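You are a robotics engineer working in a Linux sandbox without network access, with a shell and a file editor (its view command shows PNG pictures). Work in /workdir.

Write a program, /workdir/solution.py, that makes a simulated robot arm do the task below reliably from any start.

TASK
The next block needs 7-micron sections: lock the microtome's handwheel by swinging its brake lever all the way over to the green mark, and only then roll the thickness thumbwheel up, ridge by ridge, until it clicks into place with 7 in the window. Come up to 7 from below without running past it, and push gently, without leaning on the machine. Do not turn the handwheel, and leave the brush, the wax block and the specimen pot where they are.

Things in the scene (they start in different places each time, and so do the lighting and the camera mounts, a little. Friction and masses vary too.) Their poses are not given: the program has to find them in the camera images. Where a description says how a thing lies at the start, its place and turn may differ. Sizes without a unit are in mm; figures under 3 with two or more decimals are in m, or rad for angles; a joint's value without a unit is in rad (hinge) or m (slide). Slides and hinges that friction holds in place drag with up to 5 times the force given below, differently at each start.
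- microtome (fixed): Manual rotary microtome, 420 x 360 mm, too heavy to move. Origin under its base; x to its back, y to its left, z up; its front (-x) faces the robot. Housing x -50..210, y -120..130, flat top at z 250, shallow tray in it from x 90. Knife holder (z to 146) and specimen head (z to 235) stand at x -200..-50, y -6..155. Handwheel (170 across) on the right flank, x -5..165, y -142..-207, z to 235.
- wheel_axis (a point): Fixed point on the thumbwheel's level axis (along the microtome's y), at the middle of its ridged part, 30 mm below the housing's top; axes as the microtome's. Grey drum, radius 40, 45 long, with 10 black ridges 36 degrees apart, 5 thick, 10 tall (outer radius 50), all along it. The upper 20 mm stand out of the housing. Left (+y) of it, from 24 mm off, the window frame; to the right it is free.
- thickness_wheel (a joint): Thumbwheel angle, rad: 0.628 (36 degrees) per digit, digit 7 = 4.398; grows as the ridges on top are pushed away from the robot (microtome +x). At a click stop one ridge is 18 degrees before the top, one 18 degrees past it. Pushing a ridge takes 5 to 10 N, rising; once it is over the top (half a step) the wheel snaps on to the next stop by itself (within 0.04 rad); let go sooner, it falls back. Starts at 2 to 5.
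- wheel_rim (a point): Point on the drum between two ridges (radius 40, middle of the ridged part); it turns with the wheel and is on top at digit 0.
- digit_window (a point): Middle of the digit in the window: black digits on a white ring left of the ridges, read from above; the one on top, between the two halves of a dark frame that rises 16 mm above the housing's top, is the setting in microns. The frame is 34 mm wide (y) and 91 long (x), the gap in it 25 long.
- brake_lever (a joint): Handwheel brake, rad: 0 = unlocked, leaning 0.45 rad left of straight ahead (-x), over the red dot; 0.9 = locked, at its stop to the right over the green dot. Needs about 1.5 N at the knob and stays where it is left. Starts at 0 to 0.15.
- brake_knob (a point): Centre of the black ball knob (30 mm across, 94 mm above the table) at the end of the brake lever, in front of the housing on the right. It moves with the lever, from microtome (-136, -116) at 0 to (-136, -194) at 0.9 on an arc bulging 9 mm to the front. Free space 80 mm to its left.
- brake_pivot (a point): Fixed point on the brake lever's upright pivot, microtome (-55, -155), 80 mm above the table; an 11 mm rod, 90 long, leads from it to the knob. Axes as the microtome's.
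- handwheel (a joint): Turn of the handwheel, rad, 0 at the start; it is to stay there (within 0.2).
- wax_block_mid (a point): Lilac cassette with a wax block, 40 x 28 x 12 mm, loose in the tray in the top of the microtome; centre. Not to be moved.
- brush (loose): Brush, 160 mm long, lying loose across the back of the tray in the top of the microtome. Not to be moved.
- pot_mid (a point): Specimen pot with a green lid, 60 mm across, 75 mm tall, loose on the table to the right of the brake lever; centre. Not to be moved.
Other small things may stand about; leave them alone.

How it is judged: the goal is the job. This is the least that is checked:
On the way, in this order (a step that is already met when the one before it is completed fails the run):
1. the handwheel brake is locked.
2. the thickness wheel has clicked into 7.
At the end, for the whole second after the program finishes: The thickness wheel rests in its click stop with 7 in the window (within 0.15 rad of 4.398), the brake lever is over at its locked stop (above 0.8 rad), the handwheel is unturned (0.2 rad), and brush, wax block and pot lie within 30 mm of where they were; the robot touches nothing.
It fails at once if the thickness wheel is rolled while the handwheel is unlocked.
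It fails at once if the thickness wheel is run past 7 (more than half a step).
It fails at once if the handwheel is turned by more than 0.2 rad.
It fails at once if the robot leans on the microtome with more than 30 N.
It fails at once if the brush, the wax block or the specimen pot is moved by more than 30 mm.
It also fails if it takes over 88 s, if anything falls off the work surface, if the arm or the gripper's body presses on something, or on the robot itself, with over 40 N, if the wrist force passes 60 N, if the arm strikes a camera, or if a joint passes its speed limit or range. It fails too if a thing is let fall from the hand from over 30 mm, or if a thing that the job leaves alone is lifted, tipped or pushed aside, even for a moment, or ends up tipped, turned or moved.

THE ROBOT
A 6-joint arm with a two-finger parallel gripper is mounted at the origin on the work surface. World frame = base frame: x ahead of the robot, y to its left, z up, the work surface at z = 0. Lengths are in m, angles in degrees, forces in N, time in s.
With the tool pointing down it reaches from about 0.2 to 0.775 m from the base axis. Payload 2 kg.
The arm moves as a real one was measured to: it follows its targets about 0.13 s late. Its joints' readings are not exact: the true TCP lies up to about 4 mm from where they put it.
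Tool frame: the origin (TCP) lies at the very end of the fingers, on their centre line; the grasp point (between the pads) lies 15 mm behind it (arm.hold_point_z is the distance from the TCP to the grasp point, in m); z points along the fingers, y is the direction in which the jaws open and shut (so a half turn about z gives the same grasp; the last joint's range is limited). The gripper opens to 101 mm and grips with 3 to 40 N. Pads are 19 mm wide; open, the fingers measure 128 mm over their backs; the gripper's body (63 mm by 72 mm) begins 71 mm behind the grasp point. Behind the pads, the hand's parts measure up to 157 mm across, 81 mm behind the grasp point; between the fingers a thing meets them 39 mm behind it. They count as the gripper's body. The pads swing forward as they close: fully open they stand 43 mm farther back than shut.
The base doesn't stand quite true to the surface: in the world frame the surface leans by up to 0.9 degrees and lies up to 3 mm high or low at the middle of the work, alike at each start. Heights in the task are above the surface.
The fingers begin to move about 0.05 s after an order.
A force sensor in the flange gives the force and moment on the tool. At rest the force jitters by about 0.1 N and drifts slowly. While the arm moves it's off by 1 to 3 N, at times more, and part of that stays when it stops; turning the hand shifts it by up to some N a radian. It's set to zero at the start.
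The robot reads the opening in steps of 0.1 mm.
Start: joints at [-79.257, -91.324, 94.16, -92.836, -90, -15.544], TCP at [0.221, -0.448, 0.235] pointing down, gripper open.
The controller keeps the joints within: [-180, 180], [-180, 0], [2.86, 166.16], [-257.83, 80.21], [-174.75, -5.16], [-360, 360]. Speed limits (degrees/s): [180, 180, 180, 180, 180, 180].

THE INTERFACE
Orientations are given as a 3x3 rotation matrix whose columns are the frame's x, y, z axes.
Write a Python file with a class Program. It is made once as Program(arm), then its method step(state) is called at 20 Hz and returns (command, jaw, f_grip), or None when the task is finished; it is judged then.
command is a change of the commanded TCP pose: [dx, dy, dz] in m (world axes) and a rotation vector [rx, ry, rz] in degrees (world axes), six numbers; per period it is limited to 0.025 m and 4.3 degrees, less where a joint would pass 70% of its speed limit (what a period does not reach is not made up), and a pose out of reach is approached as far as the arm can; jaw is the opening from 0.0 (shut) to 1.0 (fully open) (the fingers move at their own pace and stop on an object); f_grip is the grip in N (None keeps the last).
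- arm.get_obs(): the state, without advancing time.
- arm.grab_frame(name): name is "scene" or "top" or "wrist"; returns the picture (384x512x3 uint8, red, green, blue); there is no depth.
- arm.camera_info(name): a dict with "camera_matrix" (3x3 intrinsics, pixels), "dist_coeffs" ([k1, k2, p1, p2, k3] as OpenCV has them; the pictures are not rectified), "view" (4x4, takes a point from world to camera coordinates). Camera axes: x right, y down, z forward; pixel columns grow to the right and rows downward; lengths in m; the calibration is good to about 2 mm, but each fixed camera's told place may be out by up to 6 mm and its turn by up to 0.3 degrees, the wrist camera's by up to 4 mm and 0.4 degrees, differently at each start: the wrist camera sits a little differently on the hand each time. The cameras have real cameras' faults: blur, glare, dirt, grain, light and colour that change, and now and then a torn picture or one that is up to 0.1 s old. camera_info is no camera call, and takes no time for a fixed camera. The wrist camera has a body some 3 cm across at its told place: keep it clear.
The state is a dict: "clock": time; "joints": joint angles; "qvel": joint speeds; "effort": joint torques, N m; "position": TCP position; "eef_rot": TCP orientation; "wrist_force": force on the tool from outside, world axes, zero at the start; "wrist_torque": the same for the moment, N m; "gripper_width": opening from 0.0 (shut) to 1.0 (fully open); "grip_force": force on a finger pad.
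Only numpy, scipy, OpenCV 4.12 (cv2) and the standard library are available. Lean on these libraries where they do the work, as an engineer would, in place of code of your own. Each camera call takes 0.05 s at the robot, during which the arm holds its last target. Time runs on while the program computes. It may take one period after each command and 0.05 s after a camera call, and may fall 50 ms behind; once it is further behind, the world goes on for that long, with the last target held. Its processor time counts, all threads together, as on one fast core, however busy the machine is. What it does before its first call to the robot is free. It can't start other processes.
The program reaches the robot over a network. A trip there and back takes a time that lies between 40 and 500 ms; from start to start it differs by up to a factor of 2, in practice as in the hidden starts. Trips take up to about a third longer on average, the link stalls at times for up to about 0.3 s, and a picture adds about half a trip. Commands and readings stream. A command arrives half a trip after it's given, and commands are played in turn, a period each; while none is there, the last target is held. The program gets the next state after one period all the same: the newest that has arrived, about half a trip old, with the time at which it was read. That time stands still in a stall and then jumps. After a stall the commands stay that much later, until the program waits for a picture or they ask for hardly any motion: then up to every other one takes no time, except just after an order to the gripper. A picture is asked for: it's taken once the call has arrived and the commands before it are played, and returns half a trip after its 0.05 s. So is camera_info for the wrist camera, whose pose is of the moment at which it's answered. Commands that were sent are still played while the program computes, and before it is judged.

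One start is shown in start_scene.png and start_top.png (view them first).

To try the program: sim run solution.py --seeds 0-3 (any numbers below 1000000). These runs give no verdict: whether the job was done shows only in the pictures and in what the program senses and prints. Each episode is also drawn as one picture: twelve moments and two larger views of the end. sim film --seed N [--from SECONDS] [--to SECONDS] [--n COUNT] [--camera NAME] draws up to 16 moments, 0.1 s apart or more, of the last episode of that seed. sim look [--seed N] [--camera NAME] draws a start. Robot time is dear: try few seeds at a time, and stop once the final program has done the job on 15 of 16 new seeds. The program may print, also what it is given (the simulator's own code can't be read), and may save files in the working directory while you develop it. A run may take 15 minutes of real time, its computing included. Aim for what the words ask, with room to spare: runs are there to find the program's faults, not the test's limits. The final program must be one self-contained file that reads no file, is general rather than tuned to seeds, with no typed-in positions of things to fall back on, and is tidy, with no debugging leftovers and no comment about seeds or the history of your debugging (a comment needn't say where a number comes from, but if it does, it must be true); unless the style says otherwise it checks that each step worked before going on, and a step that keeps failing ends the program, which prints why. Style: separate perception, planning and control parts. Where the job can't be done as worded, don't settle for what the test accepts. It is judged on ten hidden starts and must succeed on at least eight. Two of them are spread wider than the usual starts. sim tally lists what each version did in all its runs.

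```bash
cd /workdir; ls -la; sim --help; nproc; python3 -c "import cv2, numpy, scipy; print(cv2.__version__, numpy.__version__, scipy.__version__)"
```

View /workdir/start_scene.png

View /workdir/start_top.png

```text
total 504
drwxr-xr-x  3 agent agent   4096 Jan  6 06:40 .
drwxr-xr-x 23 root  root    4096 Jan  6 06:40 ..
drwxr-xr-x  2 agent agent   4096 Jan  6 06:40 pics
-rw-r--r--  1 agent agent 249471 Jan  1  1970 start_scene.png
-rw-r--r--  1 agent agent 253743 Jan  1  1970 start_top.png
usage: sim [-h] {run,look,film,tally} ...

positional arguments:
  {run,look,film,tally}

options:
  -h, --help            show this help message and exit
4
4.12.0 2.3.5 1.16.1
```

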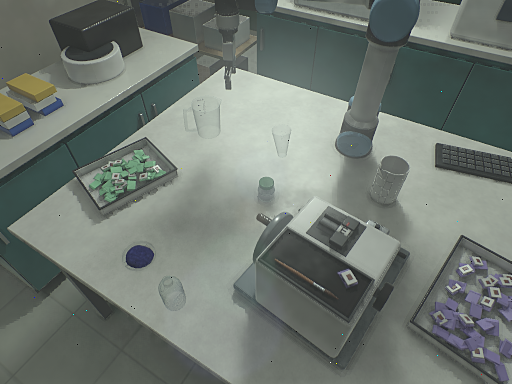

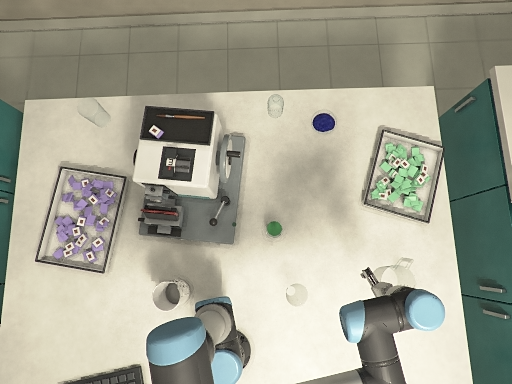

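```bash
cd /workdir; sim run --help; sim look --help; sim film --help; sim tally; ls pics; for s in 0 1 2 3 4 5; do sim look --seed $s --camera top; done; sim look --seed 0 --camera wrist; ls pics
```

```text
usage: sim run [-h] [--seeds SEEDS] [--film] program

positional arguments:
  program

options:
  -h, --help     show this help message and exit
  --seeds SEEDS
  --film
usage: sim look [-h] [--seed SEED] [--camera CAMERA]

options:
  -h, --help       show this help message and exit
  --seed SEED
  --camera CAMERA
usage: sim film [-h] [--seed SEED] [--from START] [--to STOP] [--n N]
                [--camera CAMERA]

options:
  -h, --help       show this help message and exit
  --seed SEED
  --from START
  --to STOP
  --n N
  --camera CAMERA
no runs yet
picture: /workdir/pics/look_1.png
picture: /workdir/pics/look_2.png
picture: /workdir/pics/look_3.png
picture: /workdir/pics/look_4.png
picture: /workdir/pics/look_5.png
picture: /workdir/pics/look_6.png
picture: /workdir/pics/look_7.png
look_1.png
look_2.png
look_3.png
look_4.png
look_5.png
look_6.png
look_7.png
```

```bash
cd /workdir; python3 -c "
import cv2,numpy as np
im=[cv2.imread(f'pics/look_{i}.png') for i in range(1,8)]
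print([i.shape for i in im])
cv2.imwrite('m.png',np.vstack([np.hstack(im[:3]),np.hstack(im[3:6])]))
"
```

View /workdir/m.png

View /workdir/pics/look_7.png

```text
[(384, 512, 3), (384, 512, 3), (384, 512, 3), (384, 512, 3), (384, 512, 3), (384, 512, 3), (384, 512, 3)]
```

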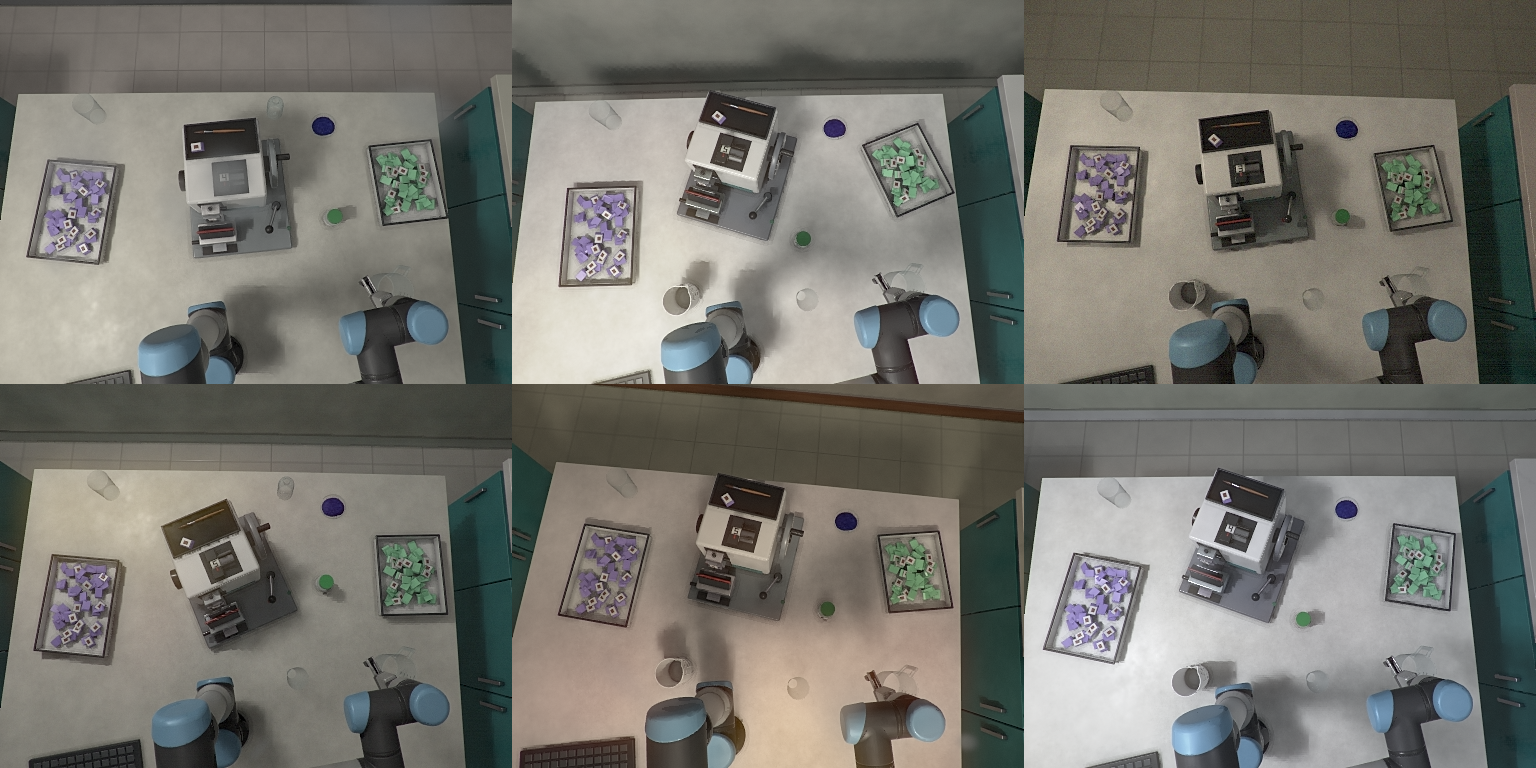

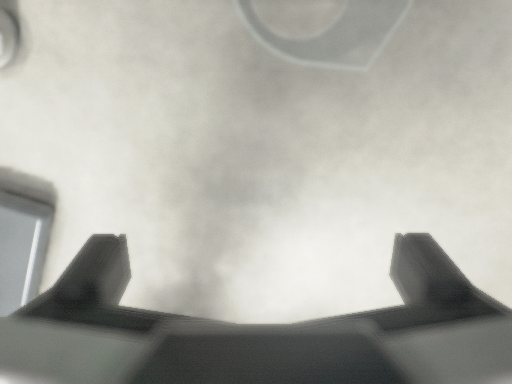

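```bash
cd /workdir; mkdir -p d; cat > probe.py <<'E'
import numpy as np, cv2, pickle, glob
np.set_printoptions(precision=4,suppress=True)
class Program:
    def __init__(s,arm):
        s.arm=arm
    def step(s,st):
        a=s.arm; o={'st':st}
        for n in ['top','scene','wrist']:
            o[n]=(a.grab_frame(n),a.camera_info(n)); print(n,o[n][1], a.get_obs()['clock'])
        print(st,a.hold_point_z, [x for x in dir(a) if x[0]!='_'])
        pickle.dump(o,open('d/p%d.pkl'%len(glob.glob('d/p*.pkl')),'wb'))
        return None
E
sim run probe.py --seeds 0; ls d; python3 -c "
import cv2,numpy as np
im=[cv2.imread(f'pics/look_{i}.png') for i in (1,2,4)]
c=[cv2.resize(i[80:280,140:340],None,fx=3,fy=3,interpolation=cv2.INTER_CUBIC) for i in im]
cv2.imwrite('m.png',np.hstack(c))
"
```

View /workdir/m.png

```text
seed 0: ran (1.8 s)
  peaks (forces smoothed over 0.04 s; joint_speed as a share of its limit): {'wrist_N': 0.02, 'joint_speed': 0.0}
  printed:
    top {'camera_matrix': array([[345.6907,   0.    , 259.2227],
           [  0.    , 345.2533, 191.7293],
           [  0.    ,   0.    ,   1.    ]]), 'dist_coeffs': array([-0.0562,  0.0644,  0.0006,  0.0008, -0.0208]), 'view': array([[-0.0073, -1.    , -0.0003, -0.1289],
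           [-0.9834,  0.0072, -0.1814,  0.5817],
           [ 0.1814, -0.0011, -0.9834,  1.2037],
           [ 0.    ,  0.    ,  0.    ,  1.    ]])} 0.1167
    scene {'camera_matrix': array([[340.856,   0.   , 255.568],
           [  0.   , 340.856, 191.656],
           [  0.   ,   0.   ,   1.   ]]), 'dist_coeffs': array([0., 0., 0., 0., 0.]), 'view': array([[-0.525 ,  0.851 ,  0.0131,  0.3836],
           [ 0.6416,  0.4059, -0.6508, -0.199 ],
           [-0.5592, -0.3333, -0.7591,  1.4149],
           [ 0.    ,  0.    ,  0.    ,  1.    ]])} 0.2667
    wrist {'camera_matrix': array([[391.672,   0.   , 253.028],
           [  0.   , 391.672, 173.652],
           [  0.   ,   0.   ,   1.   ]]), 'dist_coeffs': array([0., 0., 0., 0., 0.]), 'view': array([[-0.8963, -0.4435, -0.0012,  0.0014],
           [-0.4137,  0.835 ,  0.3627,  0.3941],
           [-0.1599,  0.3256, -0.9319,  0.5915],
           [ 0.    ,  0.    ,  0.    ,  1.    ]])} 0.4667
    {'clock': 0.0, 'joints': array([-79.2579, -91.3237,  94.1613, -92.8364, -90.0002, -15.5462]), 'qvel': array([ 0.1129, -0.0363, -0.1887, -0.079 , -0.14  , -0.0111]), 'effort': array([  0.1052, -21.4237, -22.514 ,  -2.4167,   0.0119,   0.0067]), 'position': array([ 0.2214, -0.4483,  0.235 ]), 'eef_rot': array([[ 0.4429, -0.8966, -0.    ],
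           [-0.8966, -0.4429,  0.    ],
           [-0.    , -0.    , -1.    ]]), 'wrist_force': array([0., 0., 0.]), 'wrist_torque': array([-0.0001, -0.001 ,  0.0006]), 'grip_force': 0.0, 'gripper_width': 0.9999603174603174} 0.015 ['PlanningError', 'camera_info', 'get_obs', 'grab_frame', 'hold_point_z']
1 run
p0.pkl
```

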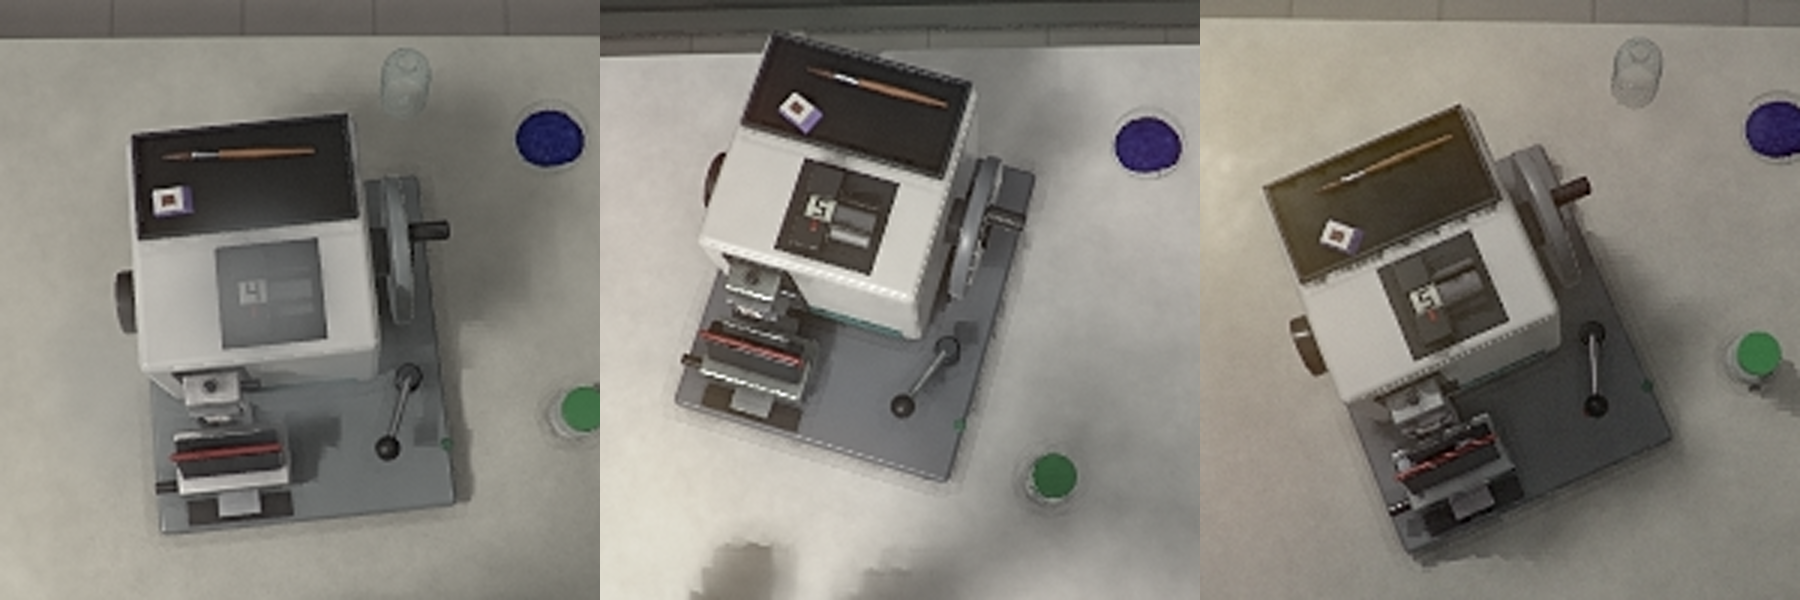

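```bash
cd /workdir; cat > a.py <<'E'
import pickle,numpy as np,cv2
np.set_printoptions(precision=4,suppress=True)
o=pickle.load(open('d/p0.pkl','rb'));st=o['st']
T=np.eye(4);T[:3,:3]=st['eef_rot'];T[:3,3]=st['position']
print(np.linalg.inv(T)@np.linalg.inv(o['wrist'][1]['view']))
for n in['top','scene']:print(np.linalg.inv(o[n][1]['view']))
im,ci=o['top']
r=0.001
xs=np.arange(0.95,0.2,-r);ys=np.arange(0.4,-0.4,-r)
X,Y=np.meshgrid(xs,ys,indexing='ij')
P=np.stack([X,Y,0*X+.25],-1).reshape(-1,3)
V=ci['view'];uv=cv2.projectPoints(P@V[:3,:3].T+V[:3,3],np.zeros(3),np.zeros(3),ci['camera_matrix'],ci['dist_coeffs'])[0].reshape(X.shape+(2,)).astype('f')
cv2.imwrite('m.png',cv2.remap(im,uv,None,cv2.INTER_CUBIC)[...,::-1])
E
python3 a.py
```

View /workdir/m.png

```text
[[ 0.0007 -0.9319 -0.3627  0.0818]
 [ 1.      0.0011 -0.0009 -0.0013]
 [ 0.0012 -0.3627  0.9319 -0.1733]
 [ 0.      0.      0.      1.    ]]
[[-0.0073 -0.9834  0.1814  0.3528]
 [-1.      0.0072 -0.0011 -0.1318]
 [-0.0003 -0.1814 -0.9834  1.2892]
 [ 0.      0.      0.      1.    ]]
[[-0.525   0.6416 -0.5592  1.1202]
 [ 0.851   0.4059 -0.3333  0.2259]
 [ 0.0131 -0.6508 -0.7591  0.9396]
 [ 0.      0.      0.      1.    ]]
```

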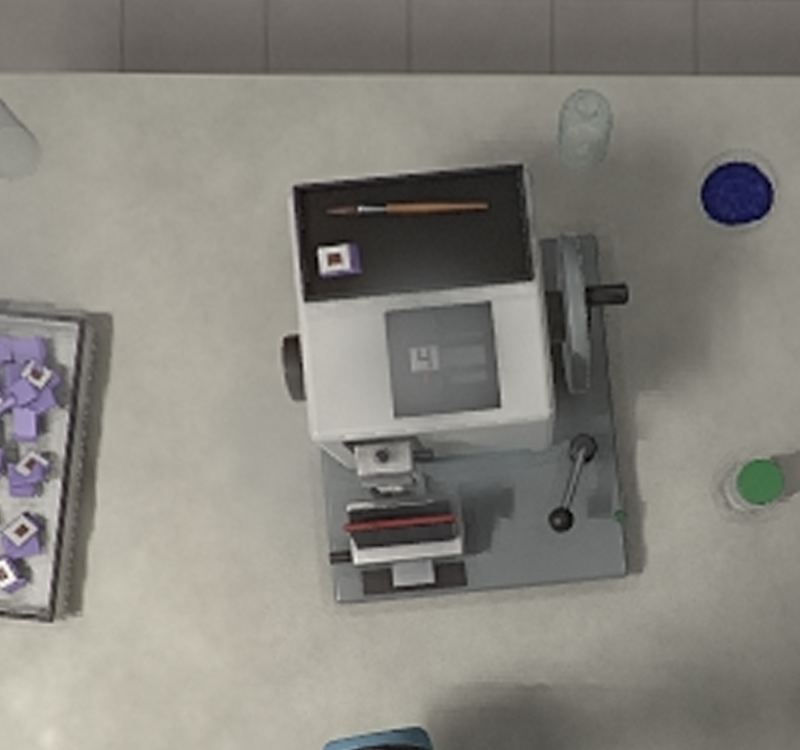

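```bash
cd /workdir; cat > a.py <<'E'
import pickle,numpy as np,cv2,time
np.set_printoptions(precision=4,suppress=True)
o=pickle.load(open('d/p0.pkl','rb'));st=o['st']
def fk(q):
    d=[.1625,0,0,.1333,.0997,.0996];a=[0,-.425,-.3922,0,0,0];al=[np.pi/2,0,0,np.pi/2,-np.pi/2,0]
    T=np.diag([-1.,-1,1,1])
    for i in range(6):
        c,s=np.cos(q[i]),np.sin(q[i]);ca,sa=np.cos(al[i]),np.sin(al[i])
        T=T@np.array([[c,-s*ca,s*sa,a[i]*c],[s,c*ca,-c*sa,a[i]*s],[0,sa,ca,d[i]],[0,0,0,1]])
    return T
print(fk(np.radians(st['joints'])),st['position'])
# plate corners in housing frame
px=lambda u,v:np.array([.95-v*.001,.4-u*.001])
yaw=np.arctan2(9,106);R=np.array([[np.cos(yaw),-np.sin(yaw)],[np.sin(yaw),np.cos(yaw)]])
c0=px(432,430)-R@[-.05,.005]
print(yaw,c0)
for n,p in dict(fl=(312,440),fr=(552,420),bl=(292,185),br=(525,163),tl=(303,302),tr=(534,282),p1=(385,311),p2=(491,302),p3=(500,408),p4=(395,417),dig=(424,358)).items():print(n,R.T@(px(*p)-c0))
E
python3 a.py
```

```text
[[-0.8966 -0.4429 -0.      0.2207]
 [-0.4429  0.8966  0.     -0.4483]
 [-0.      0.     -1.      0.4684]
 [ 0.      0.      0.      1.    ]] [ 0.2214 -0.4483  0.235 ]
0.08470251086965776 [ 0.5702 -0.0328]
fl [-0.0498  0.1254]
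fr [-0.0502 -0.1154]
bl [0.206  0.1238]
br [ 0.2082 -0.1103]
tl [0.0885 0.1227]
tr [ 0.0888 -0.1092]
p1 [0.0725 0.0418]
p2 [ 0.0725 -0.0646]
p3 [-0.0338 -0.0646]
p4 [-0.0339  0.0408]
dig [0.0224 0.0069]
```

```bash
cd /workdir; cat > lib.py <<'E'
import numpy as np, cv2, pickle
from scipy.spatial.transform import Rotation as Rot
np.set_printoptions(precision=4,suppress=True,linewidth=150)
def project(P,ci):
    V=ci['view'];P=np.asarray(P,float)
    q=P.reshape(-1,3)@V[:3,:3].T+V[:3,3]
    x,y=q[:,0]/q[:,2],q[:,1]/q[:,2];k1,k2,p1,p2,k3=ci['dist_coeffs'];r=x*x+y*y;g=1+r*(k1+r*(k2+r*k3));K=ci['camera_matrix']
    u=x*g+2*p1*x*y+p2*(r+2*x*x);v=y*g+p1*(r+2*y*y)+2*p2*x*y
    return np.stack([K[0,0]*u+K[0,2],K[1,1]*v+K[1,2]],-1).reshape(P.shape[:-1]+(2,))
def coarse(im,ci):
    r=.005
    xs=np.arange(.15,1.1,r);ys=np.arange(-.55,.55,r)
    X,Y=np.meshgrid(xs,ys,indexing='ij')
    g=cv2.GaussianBlur(cv2.cvtColor(im,cv2.COLOR_RGB2GRAY).astype('f'),(0,0),.7)
    m=np.log(10+cv2.remap(g,project(np.stack([X,Y,0*X+.25],-1),ci).astype('f'),None,cv2.INTER_LINEAR,borderMode=cv2.BORDER_REPLICATE))
    gx,gy=cv2.Sobel(m,-1,0,1)/8,cv2.Sobel(m,-1,1,0)/8
    n=np.hypot(gx,gy)+.04;gx/=n;gy/=n
    h=50;t=np.arange(-h,h+1)*r;U,W=np.meshgrid(t,t,indexing='ij');best=[]
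    for yaw in np.radians(np.arange(-48,49,3)):
        c,s=np.cos(yaw),np.sin(yaw);x=c*U+s*W+.06;y=-s*U+c*W
        box=lambda x0,x1,y0,y1:(np.clip(np.minimum(x-x0,x1-x)/r+.5,0,1)*np.clip(np.minimum(y-y0,y1-y)/r+.5,0,1))
        T=-(1.5*box(-.034,.072,-.065,.041)+box(.089,.207,-.11,.123)).astype('f')
        sc=cv2.matchTemplate(gx,cv2.Sobel(T,-1,0,1),cv2.TM_CCORR)+cv2.matchTemplate(gy,cv2.Sobel(T,-1,1,0),cv2.TM_CCORR)
        sc/=np.hypot(cv2.Sobel(T,-1,0,1),cv2.Sobel(T,-1,1,0)).sum()
        i,j=np.unravel_index(sc.argmax(),sc.shape)
        best.append((sc[i,j],xs[i+h]-c*.06,ys[j+h]-s*.06,yaw))
    return np.array(max(best))
def down(h):
    c,s=np.cos(h),np.sin(h);return np.array([[c,s,0],[s,-c,0],[0,0,-1.]])
class Base:
    def __init__(s,arm):
        s.arm=arm;s.g=None;s.jaw=1.;s.log=[];s.pics=[]
    def step(s,st):
        s.st=st
        if s.g is None:
            s.p=st['position'].copy();s.R=st['eef_rot'].copy();s.g=s.run()
        s.log.append((st,s.p.copy()))
        c=next(s.g,None)
        if c is None:
            import glob
            pickle.dump((s.log,s.pics),open('d/e%d.pkl'%len(glob.glob('d/e*.pkl')),'wb'));return None
        return c,s.jaw,20.
    def to(s,p,R):
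        c=np.r_[p-s.p,Rot.from_matrix(R@s.R.T).as_rotvec(degrees=True)];s.p=np.array(p);s.R=R;return c
    def move(s,p,R=None,v=.25,w=50):
        R=s.R if R is None else R;p0,R0=s.p,s.R;rv=Rot.from_matrix(R@R0.T).as_rotvec()
        n=int(max(np.linalg.norm(p-p0)/v,np.degrees(np.linalg.norm(rv))/w,.2)*1.5*20)+1
        for i in range(1,n+1):
            a=i/n;a=a*a*(3-2*a);yield s.to(p0+a*(p-p0),Rot.from_rotvec(a*rv).as_matrix()@R0)
    def hold(s,t):
        for i in range(int(t*20)):yield np.zeros(6)
    def pic(s,name):
        yield from s.hold(.5)
        im=s.arm.grab_frame('wrist');ci=s.arm.camera_info('wrist');st=s.arm.get_obs()
        s.pics.append((name,im,ci,st));T=np.eye(4);T[:3,:3]=st['eef_rot'];T[:3,3]=st['position']
        print(name,round(st['clock'],2),st['position']-s.p,(np.linalg.inv(T)@np.linalg.inv(ci['view']))[:3,2:].T.ravel(),st['wrist_force'])
E
cat > a.py <<'E'
from lib import *
import time
o=pickle.load(open('d/p0.pkl','rb'))
for i in range(1,7):
    t=time.time();print(coarse(cv2.imread(f'pics/look_{i}.png')[...,::-1].copy(),o['top'][1]),time.time()-t)
E
python3 a.py
cat lib.py > ex1.py; cat >> ex1.py <<'E'
class Program(Base):
    def run(s):
        a=s.arm;im=a.grab_frame('top');ci=a.camera_info('top');s.pics.append(('top',im,ci,s.st))
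        sc,x,y,yaw=coarse(im,ci);print(sc,x,y,yaw)
        M=Rot.from_euler('z',yaw).as_matrix();W=lambda *p:M@np.array(p)+[x,y,0]
        yield from s.pic('open')
        s.jaw=0
        yield from s.move(s.p+[0,0,.11])
        yield from s.hold(1)
        yield from s.pic('shut')
        yield from s.move(W(.02,-.02,.345),down(yaw))
        yield from s.pic('high')
        s.jaw=1
        yield from s.hold(1.5)
        yield from s.pic('highopen')
        s.jaw=.5
        yield from s.hold(1.5)
        yield from s.pic('highhalf')
        s.jaw=0
        yield from s.move(W(-.015,-.03,.29))
        yield from s.hold(1)
        yield from s.pic('low')
        yield from s.move(W(-.015,-.03,.32),down(yaw-np.pi/2))
        yield from s.pic('side')
        yield from s.move(W(-.15,-.12,.32))
        yield from s.pic('knobhigh')
        yield from s.move(W(-.15,-.11,.16))
        yield from s.pic('knoblow')
        yield from s.move(W(-.15,-.11,.30))
        yield from s.move(W(-.02,-.09,.30),down(yaw))
        yield from s.move(W(-.02,-.09,.265))
        yield from s.pic('pretouch')
        f0=s.st['wrist_force']
        for i in range(300):
            yield s.to(s.p-[0,0,.0001],s.R)
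            if s.st['wrist_force'][2]-f0[2]>3:break
        print('touch',s.st['position'],s.p,s.st['clock'])
        yield from s.pic('touch')
        yield from s.move(s.p+[0,0,.03])
E
sim run ex1.py --seeds 1
```

```text
[ 0.7998  0.5703 -0.0313  0.1047] 0.15655899047851562
[ 0.7428  0.657   0.0105 -0.2618] 0.1494598388671875
[ 0.8056  0.6003 -0.0063  0.1047] 0.14853334426879883
[ 0.7926  0.5652 -0.0094  0.4189] 0.15951752662658691
[ 0.7272  0.662  -0.0195 -0.2618] 0.1336960792541504
[ 0.8304  0.674   0.0365 -0.3665] 0.13850665092468262
seed 1: ran (36.29 s, 0.06 s of it while the program computed)
  peaks (forces smoothed over 0.04 s; joint_speed as a share of its limit): {'wrist_N': 5.88, 'joint_speed': 0.37}
  printed:
    0.8296924829483032 0.6579366090222913 0.028541019662497297 -0.3141592653589793
    open 0.93 [-0.  0.  0.] [-0.3627 -0.0009  0.9319  0.0818 -0.0013 -0.1733] [-0.124   0.1785  0.114 ]
    shut 3.36 [0. 0. 0.] [-0.3627 -0.0008  0.9319  0.0818 -0.0013 -0.1733] [-0.1498  0.4395 -0.3677]
    high 7.94 [-0.  0.  0.] [-0.3627 -0.0009  0.9319  0.0818 -0.0013 -0.1733] [2.1653 4.0462 0.0964]
    highopen 10.18 [-0.  0.  0.] [-0.3627 -0.0009  0.9319  0.0818 -0.0013 -0.1733] [2.0502 4.309  0.1856]
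    highhalf 12.42 [-0. -0.  0.] [-0.3627 -0.0009  0.9319  0.0818 -0.0013 -0.1733] [2.269  3.6668 0.3416]
    low 14.55 [-0. -0.  0.] [-0.3627 -0.0009  0.9319  0.0818 -0.0013 -0.1733] [2.6241 4.4405 0.3899]
    side 17.98 [-0.  0.  0.] [-0.3627 -0.0008  0.9319  0.0818 -0.0013 -0.1733] [-4.2157 -0.9925 -0.2752]
    knobhigh 19.71 [-0.  0.  0.] [-0.3627 -0.0009  0.9319  0.0818 -0.0013 -0.1733] [-3.6606 -1.0692 -0.0707]
    knoblow 21.44 [-0.  0.  0.] [-0.3627 -0.0009  0.9319  0.0818 -0.0013 -0.1733] [-4.3638 -1.0531  0.2846]
    pretouch 26.07 [0. 0. 0.] [-0.3627 -0.0009  0.9319  0.0818 -0.0013 -0.1733] [3.0535 4.4602 0.4446]
    touch [ 0.6111 -0.0509  0.2501] [ 0.6111 -0.0509  0.2495] 33.825
    touch 34.57 [ 0.     -0.      0.0005] [-0.3627 -0.0008  0.9319  0.0818 -0.0013 -0.1733] [0.1765 4.6915 5.9696]
seed 1 drawn, picture: /workdir/pics/film_2_1.png
1 run
```

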